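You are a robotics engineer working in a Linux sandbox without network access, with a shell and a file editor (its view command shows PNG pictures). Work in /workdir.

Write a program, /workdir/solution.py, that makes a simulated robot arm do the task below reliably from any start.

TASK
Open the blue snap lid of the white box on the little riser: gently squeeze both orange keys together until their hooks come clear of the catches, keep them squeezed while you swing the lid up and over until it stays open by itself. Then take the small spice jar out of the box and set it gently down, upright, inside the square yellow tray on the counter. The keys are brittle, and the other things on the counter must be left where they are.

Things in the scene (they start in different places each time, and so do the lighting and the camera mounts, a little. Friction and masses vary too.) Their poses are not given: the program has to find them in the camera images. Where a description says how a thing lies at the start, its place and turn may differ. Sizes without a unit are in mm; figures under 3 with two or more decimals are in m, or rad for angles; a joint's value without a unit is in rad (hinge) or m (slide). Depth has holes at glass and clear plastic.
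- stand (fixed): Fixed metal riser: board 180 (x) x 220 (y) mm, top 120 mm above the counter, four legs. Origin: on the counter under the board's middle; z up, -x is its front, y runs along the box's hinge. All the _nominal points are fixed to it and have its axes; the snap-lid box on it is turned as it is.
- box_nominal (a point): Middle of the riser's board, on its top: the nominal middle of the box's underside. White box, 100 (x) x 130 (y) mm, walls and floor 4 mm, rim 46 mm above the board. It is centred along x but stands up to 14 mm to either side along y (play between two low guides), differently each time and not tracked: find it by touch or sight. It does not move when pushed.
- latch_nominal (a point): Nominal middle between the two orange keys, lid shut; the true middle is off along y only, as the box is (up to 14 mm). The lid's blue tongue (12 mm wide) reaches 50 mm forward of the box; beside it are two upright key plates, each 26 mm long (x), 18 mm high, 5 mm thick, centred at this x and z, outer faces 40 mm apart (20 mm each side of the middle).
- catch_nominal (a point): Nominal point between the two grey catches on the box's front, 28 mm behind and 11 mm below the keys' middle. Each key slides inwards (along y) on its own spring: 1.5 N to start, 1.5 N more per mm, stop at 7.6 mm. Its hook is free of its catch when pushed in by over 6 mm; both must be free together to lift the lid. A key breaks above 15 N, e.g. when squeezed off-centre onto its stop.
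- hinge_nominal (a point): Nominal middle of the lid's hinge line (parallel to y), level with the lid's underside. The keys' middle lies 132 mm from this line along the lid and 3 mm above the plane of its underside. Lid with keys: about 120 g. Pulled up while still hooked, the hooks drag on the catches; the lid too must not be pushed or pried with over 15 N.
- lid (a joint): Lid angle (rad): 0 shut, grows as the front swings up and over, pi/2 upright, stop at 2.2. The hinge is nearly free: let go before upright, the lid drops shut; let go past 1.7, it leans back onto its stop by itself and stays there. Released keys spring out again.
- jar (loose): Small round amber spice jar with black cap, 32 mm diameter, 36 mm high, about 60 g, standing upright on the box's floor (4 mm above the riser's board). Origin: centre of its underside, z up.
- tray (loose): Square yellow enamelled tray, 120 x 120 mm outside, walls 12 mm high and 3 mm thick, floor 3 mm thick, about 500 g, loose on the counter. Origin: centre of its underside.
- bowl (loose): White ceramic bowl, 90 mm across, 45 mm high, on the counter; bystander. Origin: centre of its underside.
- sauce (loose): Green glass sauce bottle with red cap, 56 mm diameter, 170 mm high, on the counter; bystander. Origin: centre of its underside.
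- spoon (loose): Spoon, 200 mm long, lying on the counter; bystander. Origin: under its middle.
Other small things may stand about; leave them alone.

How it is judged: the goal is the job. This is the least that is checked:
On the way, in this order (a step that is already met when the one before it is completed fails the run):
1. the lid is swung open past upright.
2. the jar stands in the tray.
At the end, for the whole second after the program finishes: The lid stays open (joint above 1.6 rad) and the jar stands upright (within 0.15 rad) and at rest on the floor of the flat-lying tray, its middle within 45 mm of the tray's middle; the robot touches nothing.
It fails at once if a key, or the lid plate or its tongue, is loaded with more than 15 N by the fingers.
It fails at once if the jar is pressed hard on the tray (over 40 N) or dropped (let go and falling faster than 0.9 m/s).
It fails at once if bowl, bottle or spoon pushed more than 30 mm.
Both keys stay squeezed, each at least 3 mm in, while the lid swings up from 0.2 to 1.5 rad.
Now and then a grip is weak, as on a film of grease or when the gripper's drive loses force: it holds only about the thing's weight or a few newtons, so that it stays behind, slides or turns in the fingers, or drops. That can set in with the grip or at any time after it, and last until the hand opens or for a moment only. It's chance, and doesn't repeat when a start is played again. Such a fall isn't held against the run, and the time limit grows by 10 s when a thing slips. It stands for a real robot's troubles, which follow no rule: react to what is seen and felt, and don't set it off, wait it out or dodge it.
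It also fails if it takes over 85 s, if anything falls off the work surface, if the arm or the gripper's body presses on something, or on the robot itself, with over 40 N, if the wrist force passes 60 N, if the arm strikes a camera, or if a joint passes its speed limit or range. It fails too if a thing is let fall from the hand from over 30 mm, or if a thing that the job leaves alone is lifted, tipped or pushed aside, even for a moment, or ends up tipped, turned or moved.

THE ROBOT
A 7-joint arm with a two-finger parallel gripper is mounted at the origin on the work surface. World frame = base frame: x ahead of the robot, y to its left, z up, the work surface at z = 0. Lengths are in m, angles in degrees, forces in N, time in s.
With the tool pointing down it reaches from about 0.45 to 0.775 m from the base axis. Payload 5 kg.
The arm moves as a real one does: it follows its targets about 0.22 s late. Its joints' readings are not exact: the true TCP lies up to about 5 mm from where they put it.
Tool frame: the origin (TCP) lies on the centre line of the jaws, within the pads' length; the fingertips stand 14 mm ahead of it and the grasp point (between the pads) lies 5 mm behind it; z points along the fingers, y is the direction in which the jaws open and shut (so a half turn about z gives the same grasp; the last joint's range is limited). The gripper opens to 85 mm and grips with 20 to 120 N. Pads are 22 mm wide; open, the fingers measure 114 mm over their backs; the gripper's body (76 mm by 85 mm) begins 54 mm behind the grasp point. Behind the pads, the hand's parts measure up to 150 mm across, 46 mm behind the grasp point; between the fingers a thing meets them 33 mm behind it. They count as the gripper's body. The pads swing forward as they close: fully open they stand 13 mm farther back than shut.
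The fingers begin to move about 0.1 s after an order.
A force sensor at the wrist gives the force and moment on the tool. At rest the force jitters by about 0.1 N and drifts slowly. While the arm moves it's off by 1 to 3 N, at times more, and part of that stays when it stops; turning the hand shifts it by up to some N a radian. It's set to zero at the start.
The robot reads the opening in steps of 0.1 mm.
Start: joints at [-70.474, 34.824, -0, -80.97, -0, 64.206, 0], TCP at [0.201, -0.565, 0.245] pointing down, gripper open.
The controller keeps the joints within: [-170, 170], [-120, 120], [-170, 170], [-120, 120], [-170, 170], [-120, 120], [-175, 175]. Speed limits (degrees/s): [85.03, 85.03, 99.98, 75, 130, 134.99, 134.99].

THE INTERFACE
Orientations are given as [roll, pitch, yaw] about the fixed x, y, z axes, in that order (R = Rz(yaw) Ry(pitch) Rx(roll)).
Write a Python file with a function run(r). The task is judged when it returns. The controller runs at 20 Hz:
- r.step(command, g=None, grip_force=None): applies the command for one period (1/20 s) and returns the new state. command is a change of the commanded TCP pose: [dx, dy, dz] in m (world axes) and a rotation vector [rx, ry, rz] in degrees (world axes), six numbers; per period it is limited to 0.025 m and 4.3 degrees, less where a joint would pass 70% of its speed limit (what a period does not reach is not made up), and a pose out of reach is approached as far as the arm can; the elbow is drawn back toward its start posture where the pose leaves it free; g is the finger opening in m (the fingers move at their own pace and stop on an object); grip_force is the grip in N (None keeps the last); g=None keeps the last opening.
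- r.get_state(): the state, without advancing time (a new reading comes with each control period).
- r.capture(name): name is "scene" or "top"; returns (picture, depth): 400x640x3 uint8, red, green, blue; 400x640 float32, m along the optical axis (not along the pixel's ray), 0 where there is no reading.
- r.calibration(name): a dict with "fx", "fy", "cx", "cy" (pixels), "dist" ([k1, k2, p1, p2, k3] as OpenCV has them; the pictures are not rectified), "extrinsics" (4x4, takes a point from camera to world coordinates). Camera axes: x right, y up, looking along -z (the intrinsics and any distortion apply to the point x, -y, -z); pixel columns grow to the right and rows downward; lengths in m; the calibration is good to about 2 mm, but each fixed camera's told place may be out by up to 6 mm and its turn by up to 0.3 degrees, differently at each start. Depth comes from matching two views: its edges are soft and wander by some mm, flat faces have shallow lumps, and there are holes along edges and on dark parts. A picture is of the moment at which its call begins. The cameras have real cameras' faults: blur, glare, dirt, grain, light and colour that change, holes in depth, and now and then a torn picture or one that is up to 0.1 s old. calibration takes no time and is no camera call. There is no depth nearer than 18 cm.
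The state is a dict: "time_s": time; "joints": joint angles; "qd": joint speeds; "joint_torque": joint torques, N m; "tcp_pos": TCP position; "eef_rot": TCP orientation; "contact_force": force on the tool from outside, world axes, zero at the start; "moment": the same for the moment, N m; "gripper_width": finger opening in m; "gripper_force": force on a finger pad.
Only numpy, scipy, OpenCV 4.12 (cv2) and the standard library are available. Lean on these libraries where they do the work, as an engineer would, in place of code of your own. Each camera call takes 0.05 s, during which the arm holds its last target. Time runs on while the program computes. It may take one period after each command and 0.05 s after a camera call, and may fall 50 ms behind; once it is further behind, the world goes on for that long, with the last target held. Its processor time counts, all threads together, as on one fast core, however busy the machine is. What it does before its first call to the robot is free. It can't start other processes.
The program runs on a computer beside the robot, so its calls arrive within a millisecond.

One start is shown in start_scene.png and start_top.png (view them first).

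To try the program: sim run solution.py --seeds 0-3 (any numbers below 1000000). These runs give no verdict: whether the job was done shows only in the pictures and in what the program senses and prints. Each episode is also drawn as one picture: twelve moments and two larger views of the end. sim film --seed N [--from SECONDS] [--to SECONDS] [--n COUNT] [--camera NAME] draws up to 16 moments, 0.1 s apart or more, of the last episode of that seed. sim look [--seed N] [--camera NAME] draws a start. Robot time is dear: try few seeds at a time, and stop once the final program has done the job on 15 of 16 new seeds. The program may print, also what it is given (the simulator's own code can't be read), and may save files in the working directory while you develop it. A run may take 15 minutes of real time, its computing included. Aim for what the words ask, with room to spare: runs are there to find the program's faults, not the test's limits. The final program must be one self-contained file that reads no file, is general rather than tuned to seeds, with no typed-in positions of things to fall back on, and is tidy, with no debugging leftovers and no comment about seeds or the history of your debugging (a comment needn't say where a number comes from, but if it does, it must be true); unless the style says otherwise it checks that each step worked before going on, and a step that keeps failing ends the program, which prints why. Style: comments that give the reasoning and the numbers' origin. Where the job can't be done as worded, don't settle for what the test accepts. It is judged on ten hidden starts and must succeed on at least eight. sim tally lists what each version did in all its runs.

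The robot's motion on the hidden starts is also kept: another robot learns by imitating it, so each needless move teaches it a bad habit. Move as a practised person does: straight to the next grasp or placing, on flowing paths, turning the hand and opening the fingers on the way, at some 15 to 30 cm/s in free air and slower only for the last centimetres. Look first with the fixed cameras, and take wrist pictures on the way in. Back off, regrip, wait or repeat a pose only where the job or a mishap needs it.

View /workdir/start_scene.png

View /workdir/start_top.png

```bash
cd /workdir; ls -la; sim --help; sim run --help; sim film --help; sim look --help; nproc; python3 -V
```

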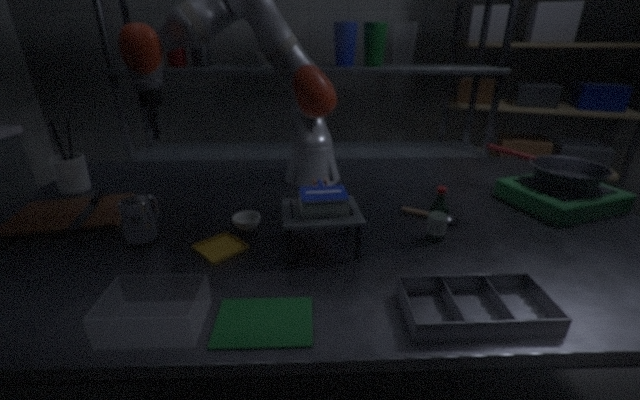

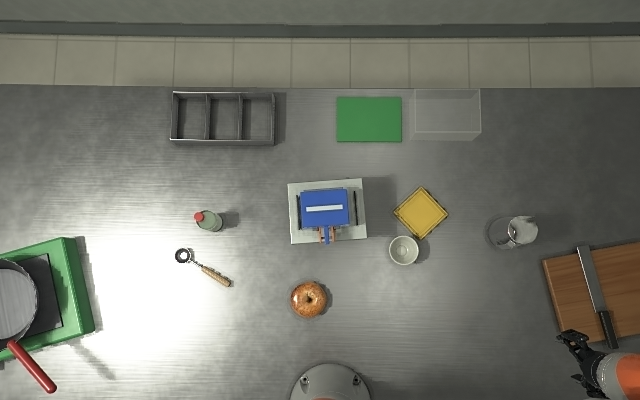

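```text
total 712
drwxr-xr-x  3 agent agent   4096 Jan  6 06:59 .
drwxr-xr-x 23 root  root    4096 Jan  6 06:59 ..
drwxr-xr-x  2 agent agent   4096 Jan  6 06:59 pics
-rw-r--r--  1 agent agent 440428 Jan  1  1970 start_scene.png
-rw-r--r--  1 agent agent 270553 Jan  1  1970 start_top.png
usage: sim [-h] {run,look,film,tally} ...

positional arguments:
  {run,look,film,tally}

options:
  -h, --help            show this help message and exit
usage: sim run [-h] [--seeds SEEDS] [--film] program

positional arguments:
  program

options:
  -h, --help     show this help message and exit
  --seeds SEEDS
  --film
usage: sim film [-h] [--seed SEED] [--from START] [--to STOP] [--n N]
                [--camera CAMERA]

options:
  -h, --help       show this help message and exit
  --seed SEED
  --from START
  --to STOP
  --n N
  --camera CAMERA
usage: sim look [-h] [--seed SEED] [--camera CAMERA]

options:
  -h, --help       show this help message and exit
  --seed SEED
  --camera CAMERA
4
Python 3.13.15
```

```bash
cd /workdir; mkdir -p d; cat > cap.py <<'E'
import numpy as np, pickle, time, os
def run(r):
    out={}
    for n in ("top","scene"):
        out[n]=[r.capture(n) for _ in range(4)]
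        out[n+"_cal"]=r.calibration(n)
    out["s"]=r.get_state()
    print(out["s"]); print(out["top_cal"]); print(out["scene_cal"])
    print([a for a in dir(r) if not a.startswith('_')])
    k=len(os.listdir("d"))
    pickle.dump(out,open(f"d/c{k}_{os.getpid()}.pkl","wb"))
E
time sim run cap.py --seeds 0-5; ls -la d pics
```

```text
seed 0: ran (1.7 s)
  peaks (forces smoothed over 0.04 s; joint_speed as a share of its limit): {'wrist_N': 0.03, 'joint_speed': 0.0}
  printed:
    {'time_s': 0.4, 'joints': array([-7.04737370e+01,  3.48243159e+01, -2.73884211e-05, -8.09705131e+01,
           -1.64740639e-04,  6.42058428e+01,  6.87928562e-06]), 'qd': array([ 0.05290723,  0.0356972 , -0.02448995,  0.03370569,  0.04924566,
           -0.01931851, -0.05476162]), 'joint_torque': array([-1.64637298e-02, -5.81725771e+01, -5.42643898e-01,  2.38551494e+01,
           -6.41945521e-01,  1.75290385e-02, -8.21080494e-03]), 'tcp_pos': array([ 0.20053769, -0.56548009,  0.24532097]), 'eef_rot': array([ 1.79999836e+02,  6.71867919e-04, -7.04736947e+01]), 'contact_force': array([0.04542253, 0.07614054, 0.08500281]), 'moment': array([-0.00016988,  0.00127042,  0.00375016]), 'gripper_force': 0.0, 'gripper_width': 0.085426}
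    {'fx': 399.5, 'fy': 399.5, 'cx': 318.1, 'cy': 218.2, 'dist': array([0.0319, 0.    , 0.    , 0.    , 0.    ]), 'extrinsics': array([[ 1.10184286e-02,  9.91323415e-01, -1.30982754e-01,
             3.81297826e-01],
           [-9.99939295e-01,  1.09190397e-02, -1.47698829e-03,
             2.07838388e-02],
           [-3.39671759e-05,  1.30991077e-01,  9.91383547e-01,
             1.26632196e+00],
           [ 0.00000000e+00,  0.00000000e+00,  0.00000000e+00,
             1.00000000e+00]])}
    {'fx': 358.1666666666667, 'fy': 358.00000000000006, 'cx': 320.3333333333333, 'cy': 199.83333333333334, 'dist': array([-0.028 ,  0.0185,  0.    ,  0.    ,  0.    ]), 'extrinsics': array([[ 0.06249773, -0.42048374,  0.90514499,  1.51435151],
           [ 0.99801541,  0.01933367, -0.05992874, -0.04779842],
           [ 0.00769929,  0.90709406,  0.42085756,  0.57491543],
           [ 0.        ,  0.        ,  0.        ,  1.        ]])}
    ['Unreachable', 'calibration', 'capture', 'get_state', 'step']
seed 1: ran (1.7 s)
  peaks (forces smoothed over 0.04 s; joint_speed as a share of its limit): {'wrist_N': 0.03, 'joint_speed': 0.0}
  printed:
    {'time_s': 0.4, 'joints': array([-7.04737069e+01,  3.48243519e+01,  1.37005448e-04, -8.09704180e+01,
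           -3.79764634e-05,  6.42057218e+01,  3.58355383e-06]), 'qd': array([-0.01135818,  0.0239429 , -0.09519603, -0.03574409,  0.09018415,
           -0.05232388, -0.00284661]), 'joint_torque': array([ 4.31855313e-03, -5.81660550e+01, -5.29193203e-01,  2.38534237e+01,
           -6.36076446e-01, -6.98901347e-03, -1.27900554e-02]), 'tcp_pos': array([ 0.20054046, -0.56548048,  0.24532119]), 'eef_rot': array([-1.79999956e+02,  4.91720556e-04, -7.04735815e+01]), 'contact_force': array([ 0.14522328,  0.02031652, -0.0128303 ]), 'moment': array([-0.00171265, -0.00106191,  0.0043393 ]), 'gripper_force': 0.0, 'gripper_width': 0.085426}
    {'fx': 399.5, 'fy': 399.5, 'cx': 318.1, 'cy': 218.2, 'dist': array([0.0319, 0.    , 0.    , 0.    , 0.    ]), 'extrinsics': array([[ 0.01422586,  0.99071052, -0.13524157,  0.38065738],
           [-0.99955978,  0.01761224,  0.02387604,  0.04145981],
           [ 0.02603615,  0.13484237,  0.99052494,  1.24820968],
           [ 0.        ,  0.        ,  0.        ,  1.        ]])}
    {'fx': 358.1666666666667, 'fy': 358.00000000000006, 'cx': 320.3333333333333, 'cy': 199.83333333333334, 'dist': array([-0.028 ,  0.0185,  0.    ,  0.    ,  0.    ]), 'extrinsics': array([[ 0.05331497, -0.44384821,  0.89451455,  1.49850235],
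           [ 0.99841705,  0.03976343, -0.03977761, -0.02705035],
           [-0.01791375,  0.89521932,  0.44526561,  0.57535348],
           [ 0.        ,  0.        ,  0.        ,  1.        ]])}
    ['Unreachable', 'calibration', 'capture', 'get_state', 'step']
seed 2: ran (1.7 s)
  peaks (forces smoothed over 0.04 s; joint_speed as a share of its limit): {'wrist_N': 0.03, 'joint_speed': 0.0}
  printed:
    {'time_s': 0.4, 'joints': array([-7.04739097e+01,  3.48243728e+01,  2.90572713e-05, -8.09703846e+01,
            8.68939777e-05,  6.42057739e+01, -1.25062617e-04]), 'qd': array([ 0.04418513,  0.02274854,  0.05068632,  0.02167004,  0.00348298,
           -0.00904669, -0.02666503]), 'joint_torque': array([ 6.76112834e-03, -5.81635855e+01, -5.28363753e-01,  2.38570284e+01,
           -6.35830538e-01,  2.67325140e-02,  7.90581817e-03]), 'tcp_pos': array([ 0.20053799, -0.56548132,  0.24532118]), 'eef_rot': array([-1.79999905e+02,  5.31358969e-04, -7.04737986e+01]), 'contact_force': array([ 0.12793601, -0.07864514,  0.08854419]), 'moment': array([0.0031417 , 0.00213129, 0.00389741]), 'gripper_force': 0.0, 'gripper_width': 0.085426}
    {'fx': 399.5, 'fy': 399.5, 'cx': 318.1, 'cy': 218.2, 'dist': array([0.0319, 0.    , 0.    , 0.    , 0.    ]), 'extrinsics': array([[ 0.00234937,  0.99165431, -0.12890385,  0.37847632],
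           [-0.99952493, -0.00163268, -0.03077724,  0.01280114],
           [-0.03073085,  0.12891492,  0.99117938,  1.2494558 ],
           [ 0.        ,  0.        ,  0.        ,  1.        ]])}
    {'fx': 358.1666666666667, 'fy': 358.00000000000006, 'cx': 320.3333333333333, 'cy': 199.83333333333334, 'dist': array([-0.028 ,  0.0185,  0.    ,  0.    ,  0.    ]), 'extrinsics': array([[ 0.05307181, -0.41580895,  0.90790214,  1.4868726 ],
           [ 0.99843862,  0.00622853, -0.05551156, -0.02156039],
           [ 0.0174273 ,  0.90943066,  0.41549027,  0.56944144],
           [ 0.        ,  0.        ,  0.        ,  1.        ]])}
    ['Unreachable', 'calibration', 'capture', 'get_state', 'step']
seed 3: ran (1.7 s)
  peaks (forces smoothed over 0.04 s; joint_speed as a share of its limit): {'wrist_N': 0.03, 'joint_speed': 0.0}
  printed:
    {'time_s': 0.4, 'joints': array([-7.04738781e+01,  3.48244023e+01, -1.24112129e-04, -8.09705362e+01,
           -6.59436422e-06,  6.42057657e+01,  1.77044023e-04]), 'qd': array([-0.05426622,  0.08209259, -0.02375675, -0.02610182, -0.03154755,
            0.07503312, -0.03618064]), 'joint_torque': array([ 4.48102407e-03, -5.81727263e+01, -5.54202235e-01,  2.38484602e+01,
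           -6.47296324e-01,  5.40303362e-03,  2.51701332e-02]), 'tcp_pos': array([ 0.20053609, -0.56548069,  0.24531992]), 'eef_rot': array([ 1.79999923e+02,  7.04165253e-04, -7.04741542e+01]), 'contact_force': array([-0.02867407, -0.09771408,  0.04006878]), 'moment': array([ 0.00052104, -0.00317224, -0.00393534]), 'gripper_force': 0.0, 'gripper_width': 0.085426}
    {'fx': 399.5, 'fy': 399.5, 'cx': 318.1, 'cy': 218.2, 'dist': array([0.0319, 0.    , 0.    , 0.    , 0.    ]), 'extrinsics': array([[ 0.01489277,  0.99578833, -0.09046439,  0.40738147],
           [-0.99987755,  0.01439671, -0.00613369,  0.00928597],
           [-0.00480546,  0.09054466,  0.9958808 ,  1.28236575],
           [ 0.        ,  0.        ,  0.        ,  1.        ]])}
    {'fx': 358.1666666666667, 'fy': 358.00000000000006, 'cx': 320.3333333333333, 'cy': 199.83333333333334, 'dist': array([-0.028 ,  0.0185,  0.    ,  0.    ,  0.    ]), 'extrinsics': array([[ 0.03772213, -0.40712338,  0.91259388,  1.50387984],
           [ 0.99927986,  0.01911367, -0.03277837, -0.02177049],
           [-0.00409818,  0.91317316,  0.40755121,  0.57012272],
           [ 0.        ,  0.        ,  0.        ,  1.        ]])}
    ['Unreachable', 'calibration', 'capture', 'get_state', 'step']
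seed 4: ran (1.7 s)
  peaks (forces smoothed over 0.04 s; joint_speed as a share of its limit): {'wrist_N': 0.03, 'joint_speed': 0.0}
  printed:
    {'time_s': 0.4, 'joints': array([-7.04738656e+01,  3.48242826e+01, -1.79595164e-05, -8.09703815e+01,
            9.86209158e-06,  6.42057778e+01,  2.69624258e-04]), 'qd': array([ 0.04834088, -0.02411017, -0.05653109,  0.04202696,  0.00816624,
           -0.01935966, -0.02039234]), 'joint_torque': array([-2.64287399e-03, -5.81635142e+01, -5.36365142e-01,  2.38493134e+01,
           -6.48570844e-01,  4.67381809e-02,  1.08100924e-02]), 'tcp_pos': array([ 0.20053773, -0.56548161,  0.24532215]), 'eef_rot': array([ 1.79999999e+02,  4.41932633e-04, -7.04741542e+01]), 'contact_force': array([ 0.02408877, -0.0412405 ,  0.08815238]), 'moment': array([ 0.00046148, -0.00684919, -0.00062689]), 'gripper_force': 0.0, 'gripper_width': 0.085426}
    {'fx': 399.5, 'fy': 399.5, 'cx': 318.1, 'cy': 218.2, 'dist': array([0.0319, 0.    , 0.    , 0.    , 0.    ]), 'extrinsics': array([[-2.71629471e-02,  9.91100554e-01, -1.30314490e-01,
             3.97346991e-01],
           [-9.99623982e-01, -2.74201141e-02, -1.79235534e-04,
             1.22843240e-02],
           [-3.75087862e-03,  1.30260621e-01,  9.91472693e-01,
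             1.27199485e+00],
           [ 0.00000000e+00,  0.00000000e+00,  0.00000000e+00,
             1.00000000e+00]])}
    {'fx': 358.1666666666667, 'fy': 358.00000000000006, 'cx': 320.3333333333333, 'cy': 199.83333333333334, 'dist': array([-0.028 ,  0.0185,  0.    ,  0.    ,  0.    ]), 'extrinsics': array([[ 3.95649367e-02, -3.81263922e-01,  9.23619206e-01,
             1.52737951e+00],
           [ 9.99063772e-01, -1.09304905e-03, -4.32479476e-02,
            -3.11210300e-02],
           [ 1.74984433e-02,  9.24465590e-01,  3.80863726e-01,
             5.64410536e-01],
           [ 0.00000000e+00,  0.00000000e+00,  0.00000000e+00,
             1.00000000e+00]])}
    ['Unreachable', 'calibration', 'capture', 'get_state', 'step']
seed 5: ran (1.7 s)
  peaks (forces smoothed over 0.04 s; joint_speed as a share of its limit): {'wrist_N': 0.03, 'joint_speed': 0.0}
  printed:
    {'time_s': 0.4, 'joints': array([-7.04738347e+01,  3.48245391e+01,  1.67168921e-05, -8.09702917e+01,
           -1.18640370e-04,  6.42056482e+01, -5.80802081e-05]), 'qd': array([-0.0525235 ,  0.00738824,  0.00243317, -0.03688988, -0.01888262,
           -0.01831307, -0.01615557]), 'joint_torque': array([-2.19358707e-02, -5.81875122e+01, -5.22448677e-01,  2.38565359e+01,
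           -6.27561128e-01,  3.16257037e-02,  6.53084758e-03]), 'tcp_pos': array([ 0.20053809, -0.56548239,  0.24532003]), 'eef_rot': array([ 1.79999903e+02,  4.78980213e-04, -7.04737113e+01]), 'contact_force': array([0.07464452, 0.01676955, 0.01933397]), 'moment': array([-0.00615374, -0.00376699,  0.00109852]), 'gripper_force': 0.0, 'gripper_width': 0.085426}
    {'fx': 399.5, 'fy': 399.5, 'cx': 318.1, 'cy': 218.2, 'dist': array([0.0319, 0.    , 0.    , 0.    , 0.    ]), 'extrinsics': array([[-0.00689541,  0.99257396, -0.12144705,  0.38449679],
           [-0.99995953, -0.00614247,  0.00657302,  0.02051247],
           [ 0.00577822,  0.12148746,  0.99257615,  1.27967934],
           [ 0.        ,  0.        ,  0.        ,  1.        ]])}
    {'fx': 358.1666666666667, 'fy': 358.00000000000006, 'cx': 320.3333333333333, 'cy': 199.83333333333334, 'dist': array([-0.028 ,  0.0185,  0.    ,  0.    ,  0.    ]), 'extrinsics': array([[ 0.04113175, -0.40208112,  0.9146797 ,  1.52652477],
           [ 0.99915129,  0.01857707, -0.03676407, -0.02661043],
           [-0.00220993,  0.91541557,  0.40250398,  0.57149373],
           [ 0.        ,  0.        ,  0.        ,  1.        ]])}
    ['Unreachable', 'calibration', 'capture', 'get_state', 'step']
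6 run
d:
total 84032
drwxr-xr-x 2 agent agent     4096 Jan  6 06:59 .
drwxr-xr-x 4 agent agent     4096 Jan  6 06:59 ..
-rw-r--r-- 1 agent agent 14338220 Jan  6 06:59 c0_879.pkl
-rw-r--r-- 1 agent agent 14338220 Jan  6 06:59 c1_881.pkl
-rw-r--r-- 1 agent agent 14338220 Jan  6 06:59 c2_875.pkl
-rw-r--r-- 1 agent agent 14338220 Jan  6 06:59 c3_877.pkl
-rw-r--r-- 1 agent agent 14338220 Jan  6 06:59 c4_2432.pkl
-rw-r--r-- 1 agent agent 14338220 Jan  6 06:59 c5_2429.pkl

pics:
total 8
drwxr-xr-x 2 agent agent 4096 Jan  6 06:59 .
drwxr-xr-x 4 agent agent 4096 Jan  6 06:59 ..

real	0m10.620s
user	0m0.022s
sys	0m0.004s
```

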